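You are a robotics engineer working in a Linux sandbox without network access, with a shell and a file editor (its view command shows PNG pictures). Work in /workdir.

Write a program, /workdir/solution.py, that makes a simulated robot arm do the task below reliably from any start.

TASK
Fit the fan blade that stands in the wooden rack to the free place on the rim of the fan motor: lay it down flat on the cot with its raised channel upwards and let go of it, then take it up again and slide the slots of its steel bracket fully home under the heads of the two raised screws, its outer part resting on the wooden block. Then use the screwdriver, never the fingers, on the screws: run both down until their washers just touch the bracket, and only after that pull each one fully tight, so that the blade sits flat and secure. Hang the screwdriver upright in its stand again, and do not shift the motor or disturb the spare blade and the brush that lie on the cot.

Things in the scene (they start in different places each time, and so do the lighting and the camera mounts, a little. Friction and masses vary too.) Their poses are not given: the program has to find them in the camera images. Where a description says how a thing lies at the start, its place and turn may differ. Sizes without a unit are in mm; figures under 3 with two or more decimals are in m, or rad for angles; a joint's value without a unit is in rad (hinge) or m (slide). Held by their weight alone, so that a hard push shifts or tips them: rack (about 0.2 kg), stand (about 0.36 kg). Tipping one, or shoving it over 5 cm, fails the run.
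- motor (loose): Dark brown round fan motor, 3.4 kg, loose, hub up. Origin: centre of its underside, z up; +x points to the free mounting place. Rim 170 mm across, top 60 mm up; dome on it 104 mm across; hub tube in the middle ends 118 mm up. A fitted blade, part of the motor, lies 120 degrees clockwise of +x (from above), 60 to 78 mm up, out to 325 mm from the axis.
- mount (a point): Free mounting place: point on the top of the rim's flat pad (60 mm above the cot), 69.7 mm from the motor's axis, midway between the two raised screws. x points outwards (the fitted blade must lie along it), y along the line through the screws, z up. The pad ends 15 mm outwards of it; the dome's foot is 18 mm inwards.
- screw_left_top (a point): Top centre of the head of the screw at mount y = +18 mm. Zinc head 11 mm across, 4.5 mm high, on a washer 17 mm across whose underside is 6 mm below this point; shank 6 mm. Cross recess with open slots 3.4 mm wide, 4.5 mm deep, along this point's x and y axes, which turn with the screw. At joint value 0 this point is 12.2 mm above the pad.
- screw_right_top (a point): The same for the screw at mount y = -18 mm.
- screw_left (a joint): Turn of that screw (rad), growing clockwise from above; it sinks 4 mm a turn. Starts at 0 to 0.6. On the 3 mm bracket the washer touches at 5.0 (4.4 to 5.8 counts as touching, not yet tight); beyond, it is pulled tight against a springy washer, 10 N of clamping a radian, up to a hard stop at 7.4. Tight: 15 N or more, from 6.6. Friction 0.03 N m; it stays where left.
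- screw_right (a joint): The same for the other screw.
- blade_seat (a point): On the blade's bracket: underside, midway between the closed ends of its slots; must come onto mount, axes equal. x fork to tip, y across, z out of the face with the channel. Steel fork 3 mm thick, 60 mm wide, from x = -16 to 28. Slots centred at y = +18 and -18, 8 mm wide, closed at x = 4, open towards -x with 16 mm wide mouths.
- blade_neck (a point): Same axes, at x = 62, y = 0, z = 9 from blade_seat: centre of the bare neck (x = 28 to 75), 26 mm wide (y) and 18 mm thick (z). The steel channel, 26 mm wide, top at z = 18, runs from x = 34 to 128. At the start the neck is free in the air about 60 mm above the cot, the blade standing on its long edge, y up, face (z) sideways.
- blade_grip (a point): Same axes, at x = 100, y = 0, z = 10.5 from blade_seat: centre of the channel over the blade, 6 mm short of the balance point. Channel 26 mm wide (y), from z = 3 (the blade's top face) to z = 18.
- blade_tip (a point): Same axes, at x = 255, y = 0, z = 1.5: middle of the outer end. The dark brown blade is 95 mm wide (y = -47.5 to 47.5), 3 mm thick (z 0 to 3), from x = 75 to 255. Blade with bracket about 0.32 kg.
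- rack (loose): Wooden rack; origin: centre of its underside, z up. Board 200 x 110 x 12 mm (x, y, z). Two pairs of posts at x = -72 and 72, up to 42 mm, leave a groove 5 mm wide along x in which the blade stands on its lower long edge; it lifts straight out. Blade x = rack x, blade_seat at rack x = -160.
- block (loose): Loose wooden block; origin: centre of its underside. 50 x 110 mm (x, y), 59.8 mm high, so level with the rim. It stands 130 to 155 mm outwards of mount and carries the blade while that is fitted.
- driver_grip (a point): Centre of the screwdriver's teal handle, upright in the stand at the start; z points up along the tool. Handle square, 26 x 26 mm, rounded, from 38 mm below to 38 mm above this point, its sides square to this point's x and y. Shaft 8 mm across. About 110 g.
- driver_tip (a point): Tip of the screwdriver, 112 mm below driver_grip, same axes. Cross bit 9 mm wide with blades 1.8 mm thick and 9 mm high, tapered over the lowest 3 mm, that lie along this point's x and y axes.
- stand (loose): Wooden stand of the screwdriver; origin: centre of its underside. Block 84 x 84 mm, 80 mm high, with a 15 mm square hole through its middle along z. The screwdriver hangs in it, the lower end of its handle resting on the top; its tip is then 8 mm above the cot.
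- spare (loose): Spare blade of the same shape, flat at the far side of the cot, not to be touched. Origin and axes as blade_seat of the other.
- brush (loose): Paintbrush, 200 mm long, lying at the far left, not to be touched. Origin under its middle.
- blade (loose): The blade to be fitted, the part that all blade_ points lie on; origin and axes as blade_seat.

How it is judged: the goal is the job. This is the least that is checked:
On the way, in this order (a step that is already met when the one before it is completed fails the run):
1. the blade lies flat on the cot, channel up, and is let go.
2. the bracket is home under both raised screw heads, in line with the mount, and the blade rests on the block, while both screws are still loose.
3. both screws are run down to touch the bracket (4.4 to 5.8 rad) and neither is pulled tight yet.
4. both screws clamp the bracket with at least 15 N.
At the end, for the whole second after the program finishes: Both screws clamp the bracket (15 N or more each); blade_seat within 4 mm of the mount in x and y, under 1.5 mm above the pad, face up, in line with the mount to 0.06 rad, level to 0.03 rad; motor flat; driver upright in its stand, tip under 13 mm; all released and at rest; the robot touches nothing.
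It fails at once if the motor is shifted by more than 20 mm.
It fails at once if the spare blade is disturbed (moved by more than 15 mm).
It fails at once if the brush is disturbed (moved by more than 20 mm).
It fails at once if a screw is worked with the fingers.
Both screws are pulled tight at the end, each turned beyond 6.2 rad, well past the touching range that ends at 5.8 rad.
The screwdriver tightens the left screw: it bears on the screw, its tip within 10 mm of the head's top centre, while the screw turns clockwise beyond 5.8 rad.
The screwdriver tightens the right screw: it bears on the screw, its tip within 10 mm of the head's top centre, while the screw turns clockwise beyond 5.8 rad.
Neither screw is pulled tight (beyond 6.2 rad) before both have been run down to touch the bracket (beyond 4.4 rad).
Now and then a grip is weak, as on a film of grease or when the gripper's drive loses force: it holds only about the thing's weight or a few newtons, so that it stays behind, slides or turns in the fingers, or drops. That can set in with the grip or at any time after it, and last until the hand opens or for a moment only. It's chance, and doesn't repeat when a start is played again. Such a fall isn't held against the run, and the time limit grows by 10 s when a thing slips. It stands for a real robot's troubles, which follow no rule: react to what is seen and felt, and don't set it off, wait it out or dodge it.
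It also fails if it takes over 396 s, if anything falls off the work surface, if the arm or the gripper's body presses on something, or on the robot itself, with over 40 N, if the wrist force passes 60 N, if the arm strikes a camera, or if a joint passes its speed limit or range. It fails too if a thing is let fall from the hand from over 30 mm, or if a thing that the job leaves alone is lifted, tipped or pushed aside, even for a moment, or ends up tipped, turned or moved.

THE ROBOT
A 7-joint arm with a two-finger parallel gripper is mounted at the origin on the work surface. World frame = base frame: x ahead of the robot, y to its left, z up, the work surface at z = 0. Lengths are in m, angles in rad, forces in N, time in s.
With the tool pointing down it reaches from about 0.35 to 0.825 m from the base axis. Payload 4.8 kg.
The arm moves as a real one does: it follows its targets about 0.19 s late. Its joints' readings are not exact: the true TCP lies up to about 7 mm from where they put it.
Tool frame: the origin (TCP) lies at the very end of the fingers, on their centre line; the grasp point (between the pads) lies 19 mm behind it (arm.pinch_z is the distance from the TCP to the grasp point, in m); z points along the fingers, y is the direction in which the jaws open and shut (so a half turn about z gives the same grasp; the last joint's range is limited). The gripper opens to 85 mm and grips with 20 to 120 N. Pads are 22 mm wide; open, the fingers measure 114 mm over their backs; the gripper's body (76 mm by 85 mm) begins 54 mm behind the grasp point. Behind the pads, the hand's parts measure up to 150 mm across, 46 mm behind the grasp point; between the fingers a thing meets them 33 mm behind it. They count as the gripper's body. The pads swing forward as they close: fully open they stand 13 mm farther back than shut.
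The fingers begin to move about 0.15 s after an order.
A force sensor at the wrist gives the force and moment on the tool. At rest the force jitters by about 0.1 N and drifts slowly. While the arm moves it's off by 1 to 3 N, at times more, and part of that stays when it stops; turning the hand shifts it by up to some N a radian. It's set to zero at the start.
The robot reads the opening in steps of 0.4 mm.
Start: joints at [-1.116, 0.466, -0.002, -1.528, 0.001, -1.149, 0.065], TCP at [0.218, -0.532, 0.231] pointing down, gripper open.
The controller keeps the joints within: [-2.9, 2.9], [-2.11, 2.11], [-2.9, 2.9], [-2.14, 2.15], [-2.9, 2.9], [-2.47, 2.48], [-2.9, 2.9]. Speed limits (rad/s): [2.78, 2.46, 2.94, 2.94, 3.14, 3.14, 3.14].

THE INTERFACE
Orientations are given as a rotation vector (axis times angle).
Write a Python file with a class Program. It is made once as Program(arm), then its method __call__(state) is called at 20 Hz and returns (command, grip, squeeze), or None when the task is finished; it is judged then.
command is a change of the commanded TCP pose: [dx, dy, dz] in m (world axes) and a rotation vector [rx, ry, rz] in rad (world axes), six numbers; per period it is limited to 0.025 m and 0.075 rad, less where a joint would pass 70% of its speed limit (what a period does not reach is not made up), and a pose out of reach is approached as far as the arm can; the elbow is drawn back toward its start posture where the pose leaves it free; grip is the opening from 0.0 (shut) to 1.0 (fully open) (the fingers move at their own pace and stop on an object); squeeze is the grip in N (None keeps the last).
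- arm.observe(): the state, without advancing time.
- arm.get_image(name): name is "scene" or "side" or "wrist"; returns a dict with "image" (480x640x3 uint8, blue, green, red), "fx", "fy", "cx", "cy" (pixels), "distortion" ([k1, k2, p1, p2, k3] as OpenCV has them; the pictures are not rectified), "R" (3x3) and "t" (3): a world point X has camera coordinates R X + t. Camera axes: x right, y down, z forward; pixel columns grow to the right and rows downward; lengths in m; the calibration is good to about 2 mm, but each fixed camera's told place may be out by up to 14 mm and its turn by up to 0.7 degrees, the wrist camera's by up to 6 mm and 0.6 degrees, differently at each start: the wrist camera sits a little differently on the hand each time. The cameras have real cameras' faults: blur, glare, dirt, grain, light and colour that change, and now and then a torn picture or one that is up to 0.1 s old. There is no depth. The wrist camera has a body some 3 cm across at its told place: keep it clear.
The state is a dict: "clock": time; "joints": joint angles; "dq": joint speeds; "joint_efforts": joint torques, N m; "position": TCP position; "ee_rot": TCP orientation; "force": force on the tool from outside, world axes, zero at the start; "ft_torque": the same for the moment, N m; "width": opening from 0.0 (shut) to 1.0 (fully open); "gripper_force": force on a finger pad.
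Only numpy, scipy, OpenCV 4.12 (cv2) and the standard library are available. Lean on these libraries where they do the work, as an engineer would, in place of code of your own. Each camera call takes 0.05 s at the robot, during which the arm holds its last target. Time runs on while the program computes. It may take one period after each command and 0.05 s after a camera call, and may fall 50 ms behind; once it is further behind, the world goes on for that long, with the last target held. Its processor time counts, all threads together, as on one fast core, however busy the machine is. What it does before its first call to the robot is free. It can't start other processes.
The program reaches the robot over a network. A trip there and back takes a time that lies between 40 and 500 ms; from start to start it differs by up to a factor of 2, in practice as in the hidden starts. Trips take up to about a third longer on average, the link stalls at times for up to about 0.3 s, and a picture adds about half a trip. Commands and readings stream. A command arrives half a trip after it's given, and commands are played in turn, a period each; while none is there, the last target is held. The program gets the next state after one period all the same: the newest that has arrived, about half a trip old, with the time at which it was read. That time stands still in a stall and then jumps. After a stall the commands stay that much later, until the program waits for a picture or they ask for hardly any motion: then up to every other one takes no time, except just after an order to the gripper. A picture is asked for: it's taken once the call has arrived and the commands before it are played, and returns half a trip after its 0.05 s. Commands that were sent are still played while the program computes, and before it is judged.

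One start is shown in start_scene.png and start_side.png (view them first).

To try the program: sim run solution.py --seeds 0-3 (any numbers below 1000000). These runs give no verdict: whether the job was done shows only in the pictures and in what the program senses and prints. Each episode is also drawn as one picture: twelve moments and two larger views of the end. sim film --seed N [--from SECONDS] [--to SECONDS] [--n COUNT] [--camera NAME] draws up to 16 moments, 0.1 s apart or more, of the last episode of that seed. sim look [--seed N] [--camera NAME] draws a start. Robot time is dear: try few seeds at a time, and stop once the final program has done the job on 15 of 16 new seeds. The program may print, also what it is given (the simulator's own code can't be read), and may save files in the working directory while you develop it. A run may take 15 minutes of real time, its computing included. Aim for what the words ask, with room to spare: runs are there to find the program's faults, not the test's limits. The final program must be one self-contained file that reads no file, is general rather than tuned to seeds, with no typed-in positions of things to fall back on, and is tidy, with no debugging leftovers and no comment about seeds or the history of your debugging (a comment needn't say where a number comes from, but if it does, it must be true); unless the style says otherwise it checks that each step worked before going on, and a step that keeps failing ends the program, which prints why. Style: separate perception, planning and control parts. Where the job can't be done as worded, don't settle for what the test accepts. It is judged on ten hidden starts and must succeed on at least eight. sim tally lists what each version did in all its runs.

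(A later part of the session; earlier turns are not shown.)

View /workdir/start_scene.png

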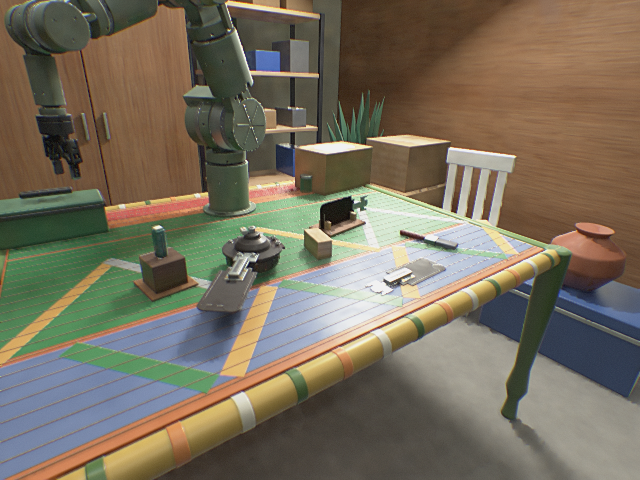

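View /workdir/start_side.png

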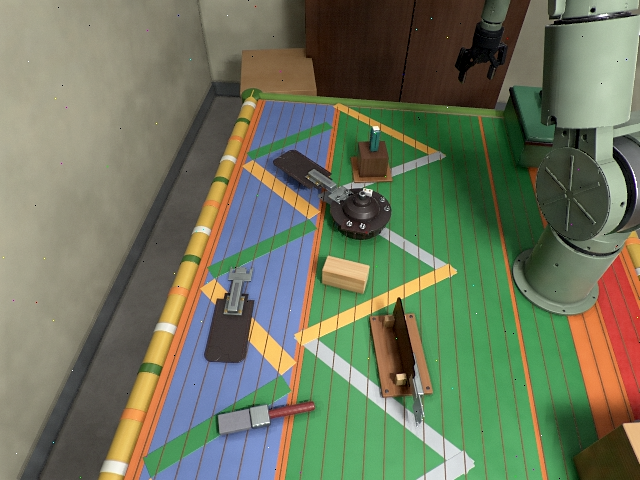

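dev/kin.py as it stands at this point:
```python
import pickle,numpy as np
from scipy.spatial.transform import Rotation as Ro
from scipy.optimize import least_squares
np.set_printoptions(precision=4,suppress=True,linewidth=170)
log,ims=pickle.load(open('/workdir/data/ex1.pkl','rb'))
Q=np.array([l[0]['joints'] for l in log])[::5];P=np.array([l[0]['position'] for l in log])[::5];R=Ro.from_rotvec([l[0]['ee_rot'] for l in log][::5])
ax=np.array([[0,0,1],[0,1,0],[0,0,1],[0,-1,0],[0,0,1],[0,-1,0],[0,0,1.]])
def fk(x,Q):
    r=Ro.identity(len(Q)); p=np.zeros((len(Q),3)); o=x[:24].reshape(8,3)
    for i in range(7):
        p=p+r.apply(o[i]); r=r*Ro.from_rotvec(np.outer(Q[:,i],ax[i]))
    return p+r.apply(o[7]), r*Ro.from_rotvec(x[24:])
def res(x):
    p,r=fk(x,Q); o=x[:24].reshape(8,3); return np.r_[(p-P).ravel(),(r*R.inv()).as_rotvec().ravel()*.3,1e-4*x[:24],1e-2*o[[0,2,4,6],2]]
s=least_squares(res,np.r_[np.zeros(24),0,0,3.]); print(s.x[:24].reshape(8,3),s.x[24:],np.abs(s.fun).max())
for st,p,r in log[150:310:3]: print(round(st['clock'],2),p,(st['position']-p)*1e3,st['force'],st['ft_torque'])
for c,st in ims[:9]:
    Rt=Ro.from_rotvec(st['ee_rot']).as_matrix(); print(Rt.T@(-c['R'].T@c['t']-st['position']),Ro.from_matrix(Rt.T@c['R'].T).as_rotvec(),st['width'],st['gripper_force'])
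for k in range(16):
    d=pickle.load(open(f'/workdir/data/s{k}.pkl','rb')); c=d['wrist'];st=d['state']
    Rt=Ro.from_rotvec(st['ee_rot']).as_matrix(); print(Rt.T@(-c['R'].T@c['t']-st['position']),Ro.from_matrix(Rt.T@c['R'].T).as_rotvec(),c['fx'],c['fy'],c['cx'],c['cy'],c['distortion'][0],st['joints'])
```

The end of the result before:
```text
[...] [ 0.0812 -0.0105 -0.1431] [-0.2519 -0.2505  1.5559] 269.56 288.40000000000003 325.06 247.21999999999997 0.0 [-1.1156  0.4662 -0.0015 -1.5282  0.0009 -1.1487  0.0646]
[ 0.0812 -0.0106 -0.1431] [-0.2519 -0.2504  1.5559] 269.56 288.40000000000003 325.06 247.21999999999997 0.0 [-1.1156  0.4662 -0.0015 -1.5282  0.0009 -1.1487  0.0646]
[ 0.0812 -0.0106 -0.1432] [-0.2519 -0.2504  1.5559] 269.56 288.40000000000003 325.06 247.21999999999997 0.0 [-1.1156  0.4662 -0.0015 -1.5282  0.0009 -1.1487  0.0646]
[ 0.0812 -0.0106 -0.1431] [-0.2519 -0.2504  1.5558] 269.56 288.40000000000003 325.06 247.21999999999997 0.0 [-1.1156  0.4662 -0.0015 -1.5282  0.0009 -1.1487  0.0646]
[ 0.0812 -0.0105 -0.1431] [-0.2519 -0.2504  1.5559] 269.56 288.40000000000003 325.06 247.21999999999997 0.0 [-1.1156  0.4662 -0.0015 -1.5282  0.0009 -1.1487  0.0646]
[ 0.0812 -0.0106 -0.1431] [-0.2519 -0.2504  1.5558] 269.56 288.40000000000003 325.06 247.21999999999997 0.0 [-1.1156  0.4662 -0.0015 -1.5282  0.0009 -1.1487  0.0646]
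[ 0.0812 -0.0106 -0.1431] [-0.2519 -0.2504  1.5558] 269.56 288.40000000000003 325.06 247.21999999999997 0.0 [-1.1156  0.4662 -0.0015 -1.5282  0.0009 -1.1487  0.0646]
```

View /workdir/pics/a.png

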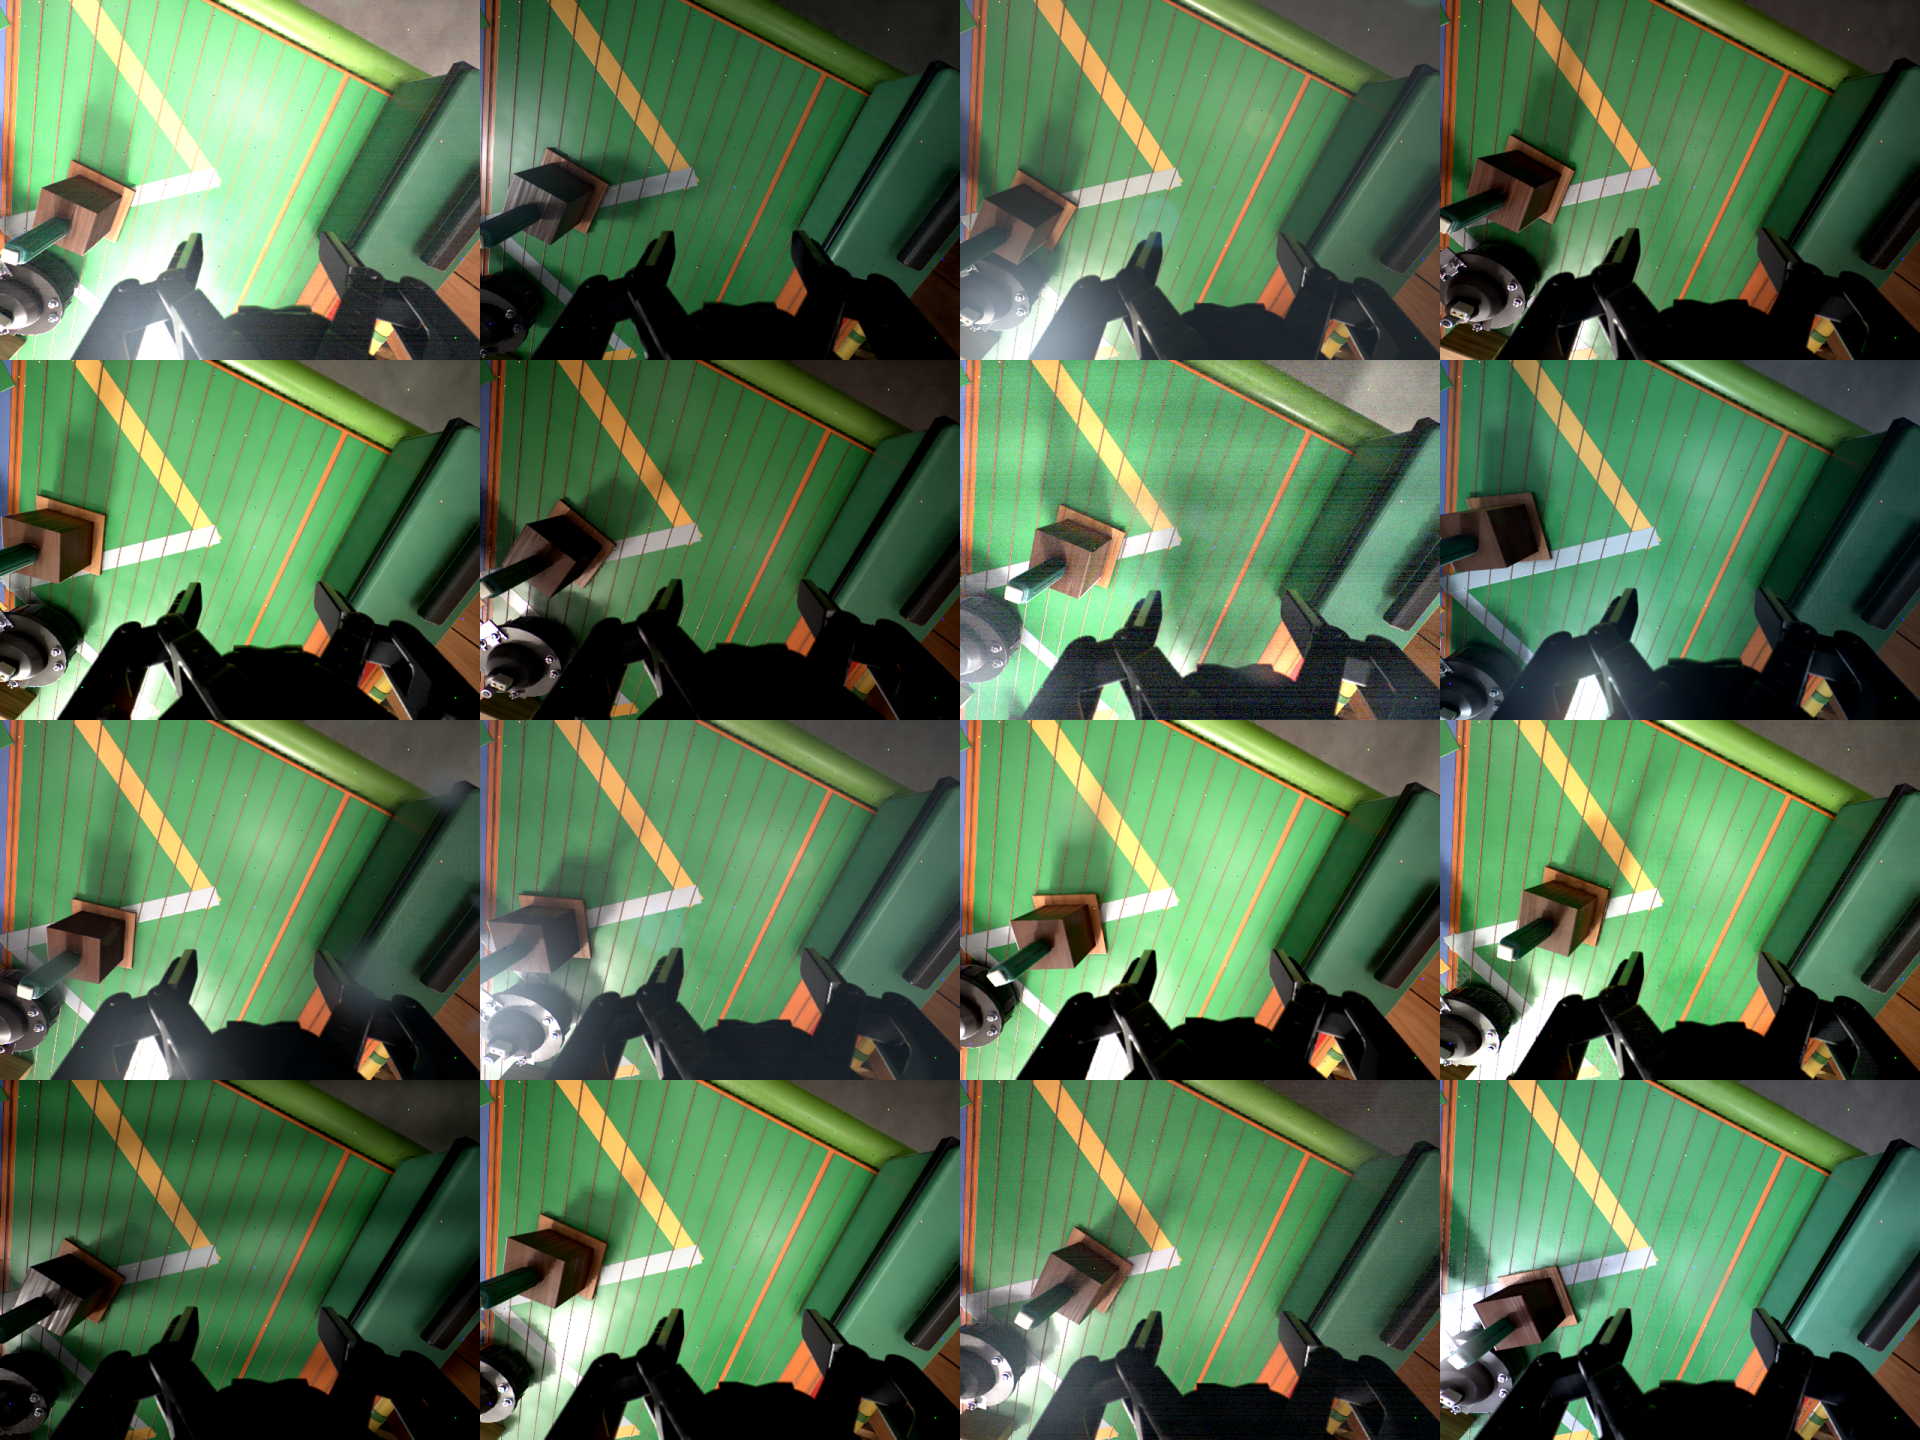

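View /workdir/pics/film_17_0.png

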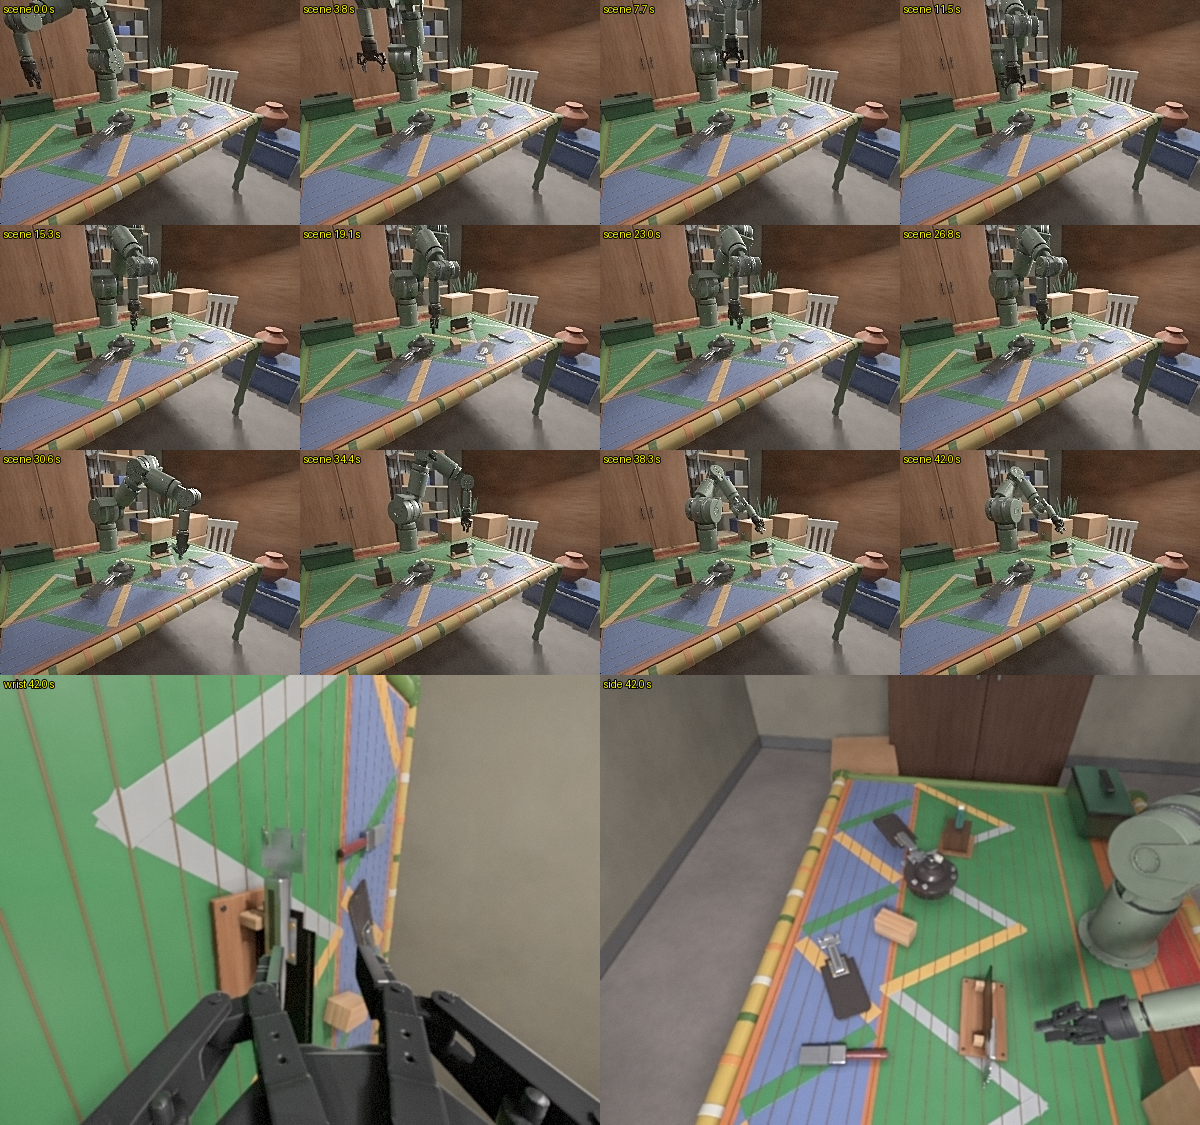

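```bash
cd /workdir; cat > dev/u.py <<'E'
import pickle,cv2,numpy as np,sys
sys.path.insert(0,'/workdir')
np.set_printoptions(precision=4,suppress=True,linewidth=170)
def ortho(c,cx,cy,z,yaw=0,w=.32,h=.16,r=.00025,grid=.02):
    A,B=np.meshgrid(np.arange(-w/2,w/2,r),np.arange(h/2,-h/2,-r))
    X=cx+A*np.cos(yaw)-B*np.sin(yaw);Y=cy+A*np.sin(yaw)+B*np.cos(yaw)
    P=np.stack([X,Y,np.full_like(X,z)],-1)@c['R'].T+c['t']
    uv=(P[...,:2]/P[...,2:]*[c['fx'],c['fy']]+[c['cx'],c['cy']]).astype('f4')
    o=cv2.remap(c['image'],uv,None,cv2.INTER_CUBIC)
    if grid:
      for a in np.arange(-20,21)*grid:
        cv2.putText(o,str(round(a*1e3)),(int((a+w/2)/r),12),0,.4,(0,0,255))
        cv2.putText(o,str(round(a*1e3)),(0,int((h/2-a)/r)),0,.4,(0,0,255))
        for b in np.arange(-20,21)*grid: cv2.drawMarker(o,(int(round((a+w/2)/r)),int(round((h/2-b)/r))),(0,0,255),0,5)
    return o
def tile(o,n,fn='/workdir/pics/a.png',f=1):
    o=list(o); H=max(i.shape[0] for i in o);W=max(i.shape[1] for i in o)
    o=[cv2.copyMakeBorder(i,0,H-i.shape[0],0,W-i.shape[1],0) for i in o]
    while len(o)%n:o.append(o[0]*0)
    im=np.vstack([np.hstack(o[i:i+n]) for i in range(0,len(o),n)])
    cv2.imwrite(fn,cv2.resize(im,None,fx=f,fy=f,interpolation=cv2.INTER_AREA))
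E
cd dev; python3 - <<'E'
from u import *
log,ims=pickle.load(open('/workdir/data/ex1.pkl','rb'))
I=[i[0] for i in ims]
a=ortho(I[6],.738,.235,.003,yaw=2.07,r=.00033)
b=ortho(I[5],.545,-.13,.06,yaw=1.24,r=.00033,h=.2)
c=ortho(I[0],.47,-.315,.008,r=.00033)
d=ortho(I[0],.47,-.315,.08,r=.00033)
e=cv2.resize(I[1]['image'][290:420,200:500],None,fx=3.2,fy=3.2,interpolation=cv2.INTER_CUBIC)
f=cv2.resize(I[2]['image'][160:290,280:500],None,fx=4.4,fy=4.4,interpolation=cv2.INTER_CUBIC)
tile([a,b,c,d,e,f],2)
E
```

View /workdir/pics/a.png

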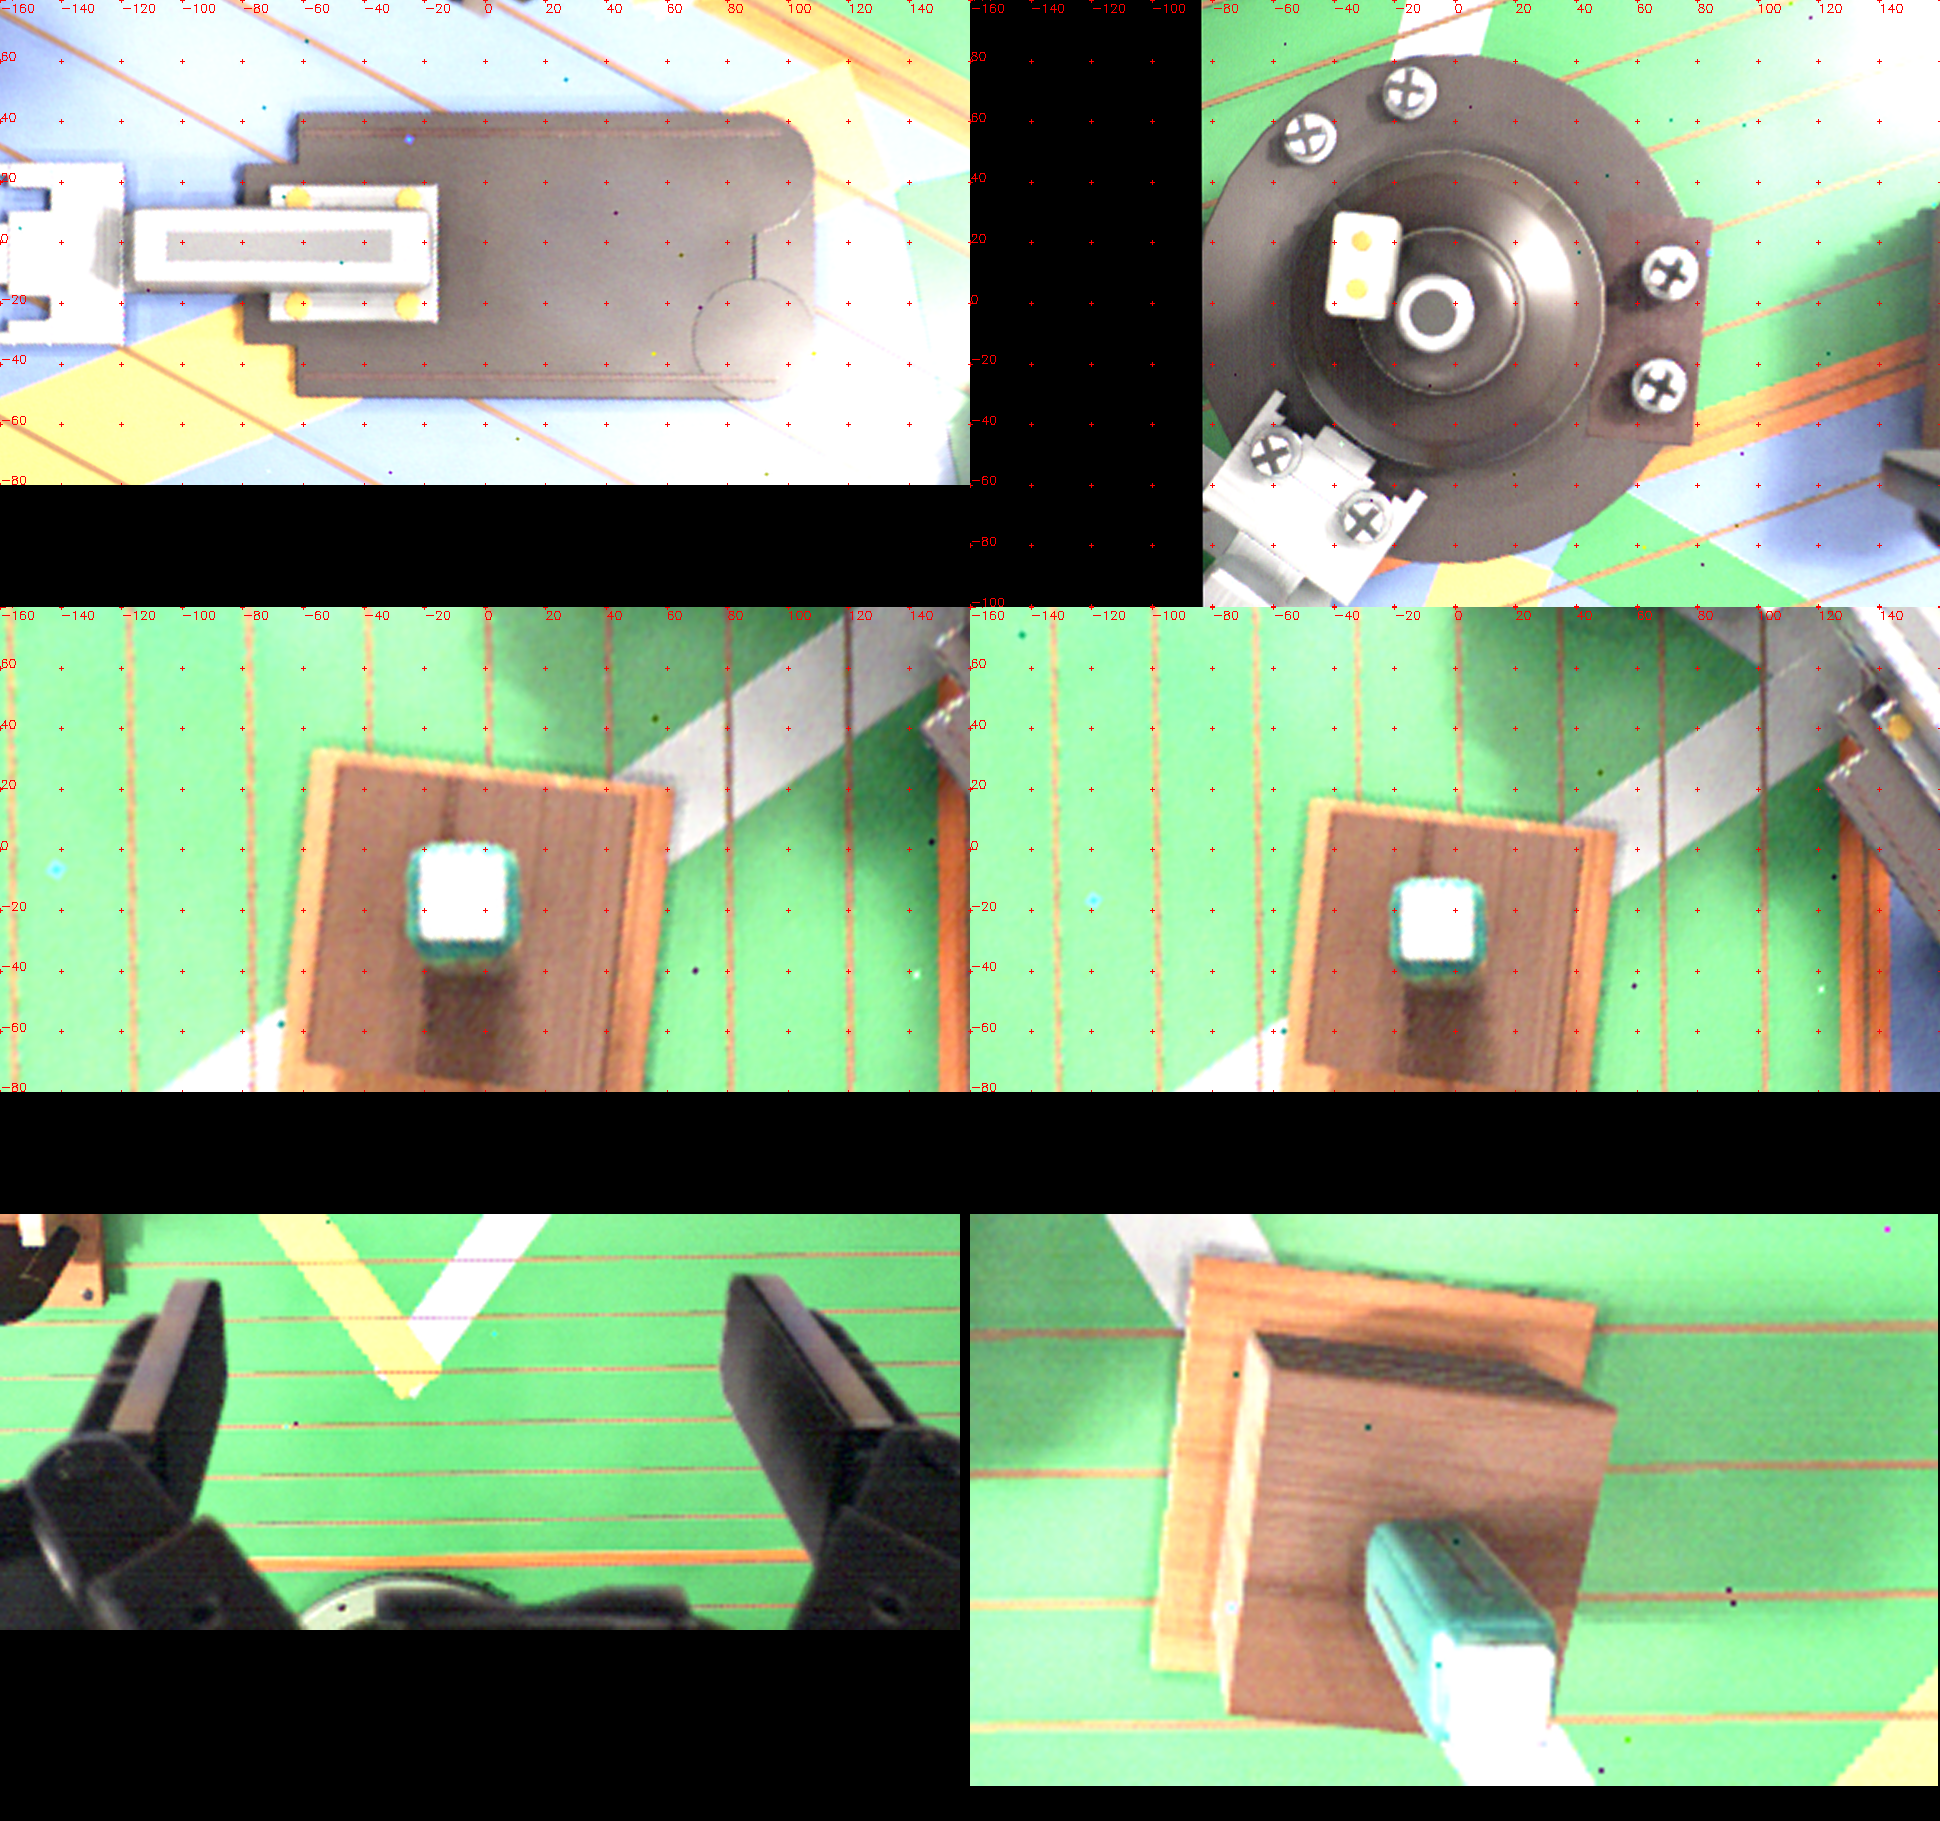

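```bash
cd /workdir/dev; cat > ik.py <<'E'
from u import *
from scipy.spatial.transform import Rotation as Ro
AX=np.array([[0,0,1],[0,1,0],[0,0,1],[0,-1,0],[0,0,1],[0,-1,0],[0,0,1.]])
OF=np.array([[0,0,0],[0,0,.347],[0,.1096,0],[0,0,.4634],[0,-.0832,0],[0,0,.4011],[0,-.0638,0],[0,0,.3656]])
Q0=np.array([-1.116, 0.466, -0.002, -1.528, 0.001, -1.149, 0.065]);LIM=np.array([2.9,2.11,2.9,2.14,2.9,2.47,2.9])
def rv(v): return cv2.Rodrigues(np.asarray(v,float))[0]
def fk(q):
    R=np.eye(3);p=np.zeros(3);ps=[];zs=[]
    for i in range(7):
        p=p+R@OF[i];ps.append(p);zs.append(R@AX[i]);R=R@rv(AX[i]*q[i])
    p=p+R@OF[7];ps=np.array(ps);zs=np.array(zs)
    return p,R@np.diag([-1,-1,1.]),np.vstack([np.cross(zs,p-ps).T,zs.T]),ps
def step(q,p,R,k=.02,W=np.ones(7)):
    for it in range(2):
        a,B,J,_=fk(q);e=np.r_[p-a,Ro.from_matrix(R@B.T).as_rotvec()]
        Ji=J.T@np.linalg.inv(J@J.T+1e-5*np.eye(6))
        q=np.clip(q+Ji@e+(it==0)*k*(np.eye(7)-Ji@J)@(W*(Q0-q)),-LIM,LIM)
    return q
if __name__=='__main__':
  log,ims=pickle.load(open('/workdir/data/ex1.pkl','rb'))
  idx=[[i for i,l in enumerate(log) if l[0]['clock']>=s['clock']][:1] for c,s in ims[:9]]; idx=[i[0] if i else len(log)-1 for i in idx]
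  for W in (np.ones(7),np.array([0,1,1,1,1,1,0.]),np.array([1,1,1,1,1,1,0.]),np.array([0,0,1,0,0,0,0.])):
   for k in (0,.003,.01,.02,.05,.1):
    q=Q0;Q=[]
    for st,p,r in log: q=step(q,p,rv(r),k,W);Q.append(q)
    print(W,k,np.array([Q[i][2]-log[i][0]['joints'][2] for i in idx]))
E
python3 ik.py; python3 - <<'E'
from u import *
o=[]
for s in range(6):
    d=pickle.load(open(f'/workdir/data/s{s}.pkl','rb'));c=d['scene']
    im=cv2.resize(c['image'],None,fx=3,fy=3)
    K=np.array([[c['fx'],0,c['cx']],[0,c['fy'],c['cy']],[0,0,1]])
    P=np.array([[x,y,z] for x in (.05,) for y in (.4,.5,.6,.7,.8) for z in (0,.1,.2)])
    for u in cv2.projectPoints(P,cv2.Rodrigues(c['R'])[0],c['t'],K,c['distortion'])[0][:,0]: cv2.circle(im,tuple((u*3).astype(int)),3,(0,0,255),-1)
    o.append(im[330:720,780:1400])
tile(o,3)
E
```

View /workdir/pics/a.png

```text
[1. 1. 1. 1. 1. 1. 1.] 0 [0.0619 0.2856 0.343  0.385  0.4924 0.1968 0.2056 0.6425 0.2832]
[1. 1. 1. 1. 1. 1. 1.] 0.003 [0.0629 0.29   0.3482 0.3914 0.5013 0.1998 0.1891 0.6277 0.3121]
[1. 1. 1. 1. 1. 1. 1.] 0.01 [0.0648 0.2971 0.3542 0.3972 0.5096 0.1885 0.1528 0.6249 0.3851]
[1. 1. 1. 1. 1. 1. 1.] 0.02 [0.067  0.3024 0.356  0.3983 0.514  0.1714 0.1272 0.6548 0.4903]
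[1. 1. 1. 1. 1. 1. 1.] 0.05 [0.0707 0.3059 0.3543 0.3978 0.5208 0.1473 0.1068 0.71   0.7526]
[1. 1. 1. 1. 1. 1. 1.] 0.1 [0.0728 0.3047 0.3532 0.3975 0.5246 0.1378 0.1009 0.7262 1.05  ]
[0. 1. 1. 1. 1. 1. 0.] 0 [0.0619 0.2856 0.343  0.385  0.4924 0.1968 0.2056 0.6425 0.2832]
[0. 1. 1. 1. 1. 1. 0.] 0.003 [0.0488 0.2282 0.2572 0.2674 0.3256 0.0061 0.0111 0.3098 0.2469]
[0. 1. 1. 1. 1. 1. 0.] 0.01 [ 0.0212  0.1201  0.1254  0.1052  0.1201 -0.0705 -0.0445  0.127   0.2147]
[0. 1. 1. 1. 1. 1. 0.] 0.02 [-0.0118  0.0122  0.0348  0.0134  0.007   0.0099 -0.0376  0.0039  0.1766]
[0. 1. 1. 1. 1. 1. 0.] 0.05 [-0.0776 -0.1397 -0.0167 -0.0326 -0.0959  0.166  -0.1025 -0.19    0.0354]
[0. 1. 1. 1. 1. 1. 0.] 0.1 [-0.1259 -0.207  -0.0062 -0.0442 -0.1459  0.2195 -0.1406 -0.2714 -0.047 ]
[1. 1. 1. 1. 1. 1. 0.] 0 [0.0619 0.2856 0.343  0.385  0.4924 0.1968 0.2056 0.6425 0.2832]
[1. 1. 1. 1. 1. 1. 0.] 0.003 [0.062  0.2902 0.3415 0.3826 0.4691 0.2337 0.2715 0.7169 0.3241]
[1. 1. 1. 1. 1. 1. 0.] 0.01 [0.0622 0.2987 0.3341 0.3765 0.4244 0.3418 0.3477 0.7379 0.4051]
[1. 1. 1. 1. 1. 1. 0.] 0.02 [0.0625 0.307  0.3205 0.3725 0.3798 0.4731 0.3426 0.6863 0.5114]
[1. 1. 1. 1. 1. 1. 0.] 0.05 [0.0635 0.3173 0.2891 0.3822 0.31   0.6319 0.2549 0.646  0.7813]
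[1. 1. 1. 1. 1. 1. 0.] 0.1 [0.0643 0.3199 0.2697 0.3985 0.2726 0.6715 0.2163 0.6438 1.0897]
[0. 0. 1. 0. 0. 0. 0.] 0 [0.0619 0.2856 0.343  0.385  0.4924 0.1968 0.2056 0.6425 0.2832]
[0. 0. 1. 0. 0. 0. 0.] 0.003 [0.0525 0.2379 0.2723 0.2901 0.3618 0.0439 0.0391 0.357  0.2603]
[0. 0. 1. 0. 0. 0. 0.] 0.01 [ 0.0323  0.1455  0.1579  0.1504  0.1879 -0.0756 -0.0782  0.1369  0.2469]
[0. 0. 1. 0. 0. 0. 0.] 0.02 [ 0.0073  0.0483  0.0697  0.0583  0.0793 -0.0612 -0.09    0.0368  0.2513]
[0. 0. 1. 0. 0. 0. 0.] 0.05 [-0.0465 -0.1072  0.0005  0.0002 -0.0252  0.0967 -0.1419 -0.1178  0.2903]
[0. 0. 1. 0. 0. 0. 0.] 0.1 [-0.093  -0.1956  0.007  -0.0097 -0.0874  0.2113 -0.2399 -0.1914  0.3936]
```

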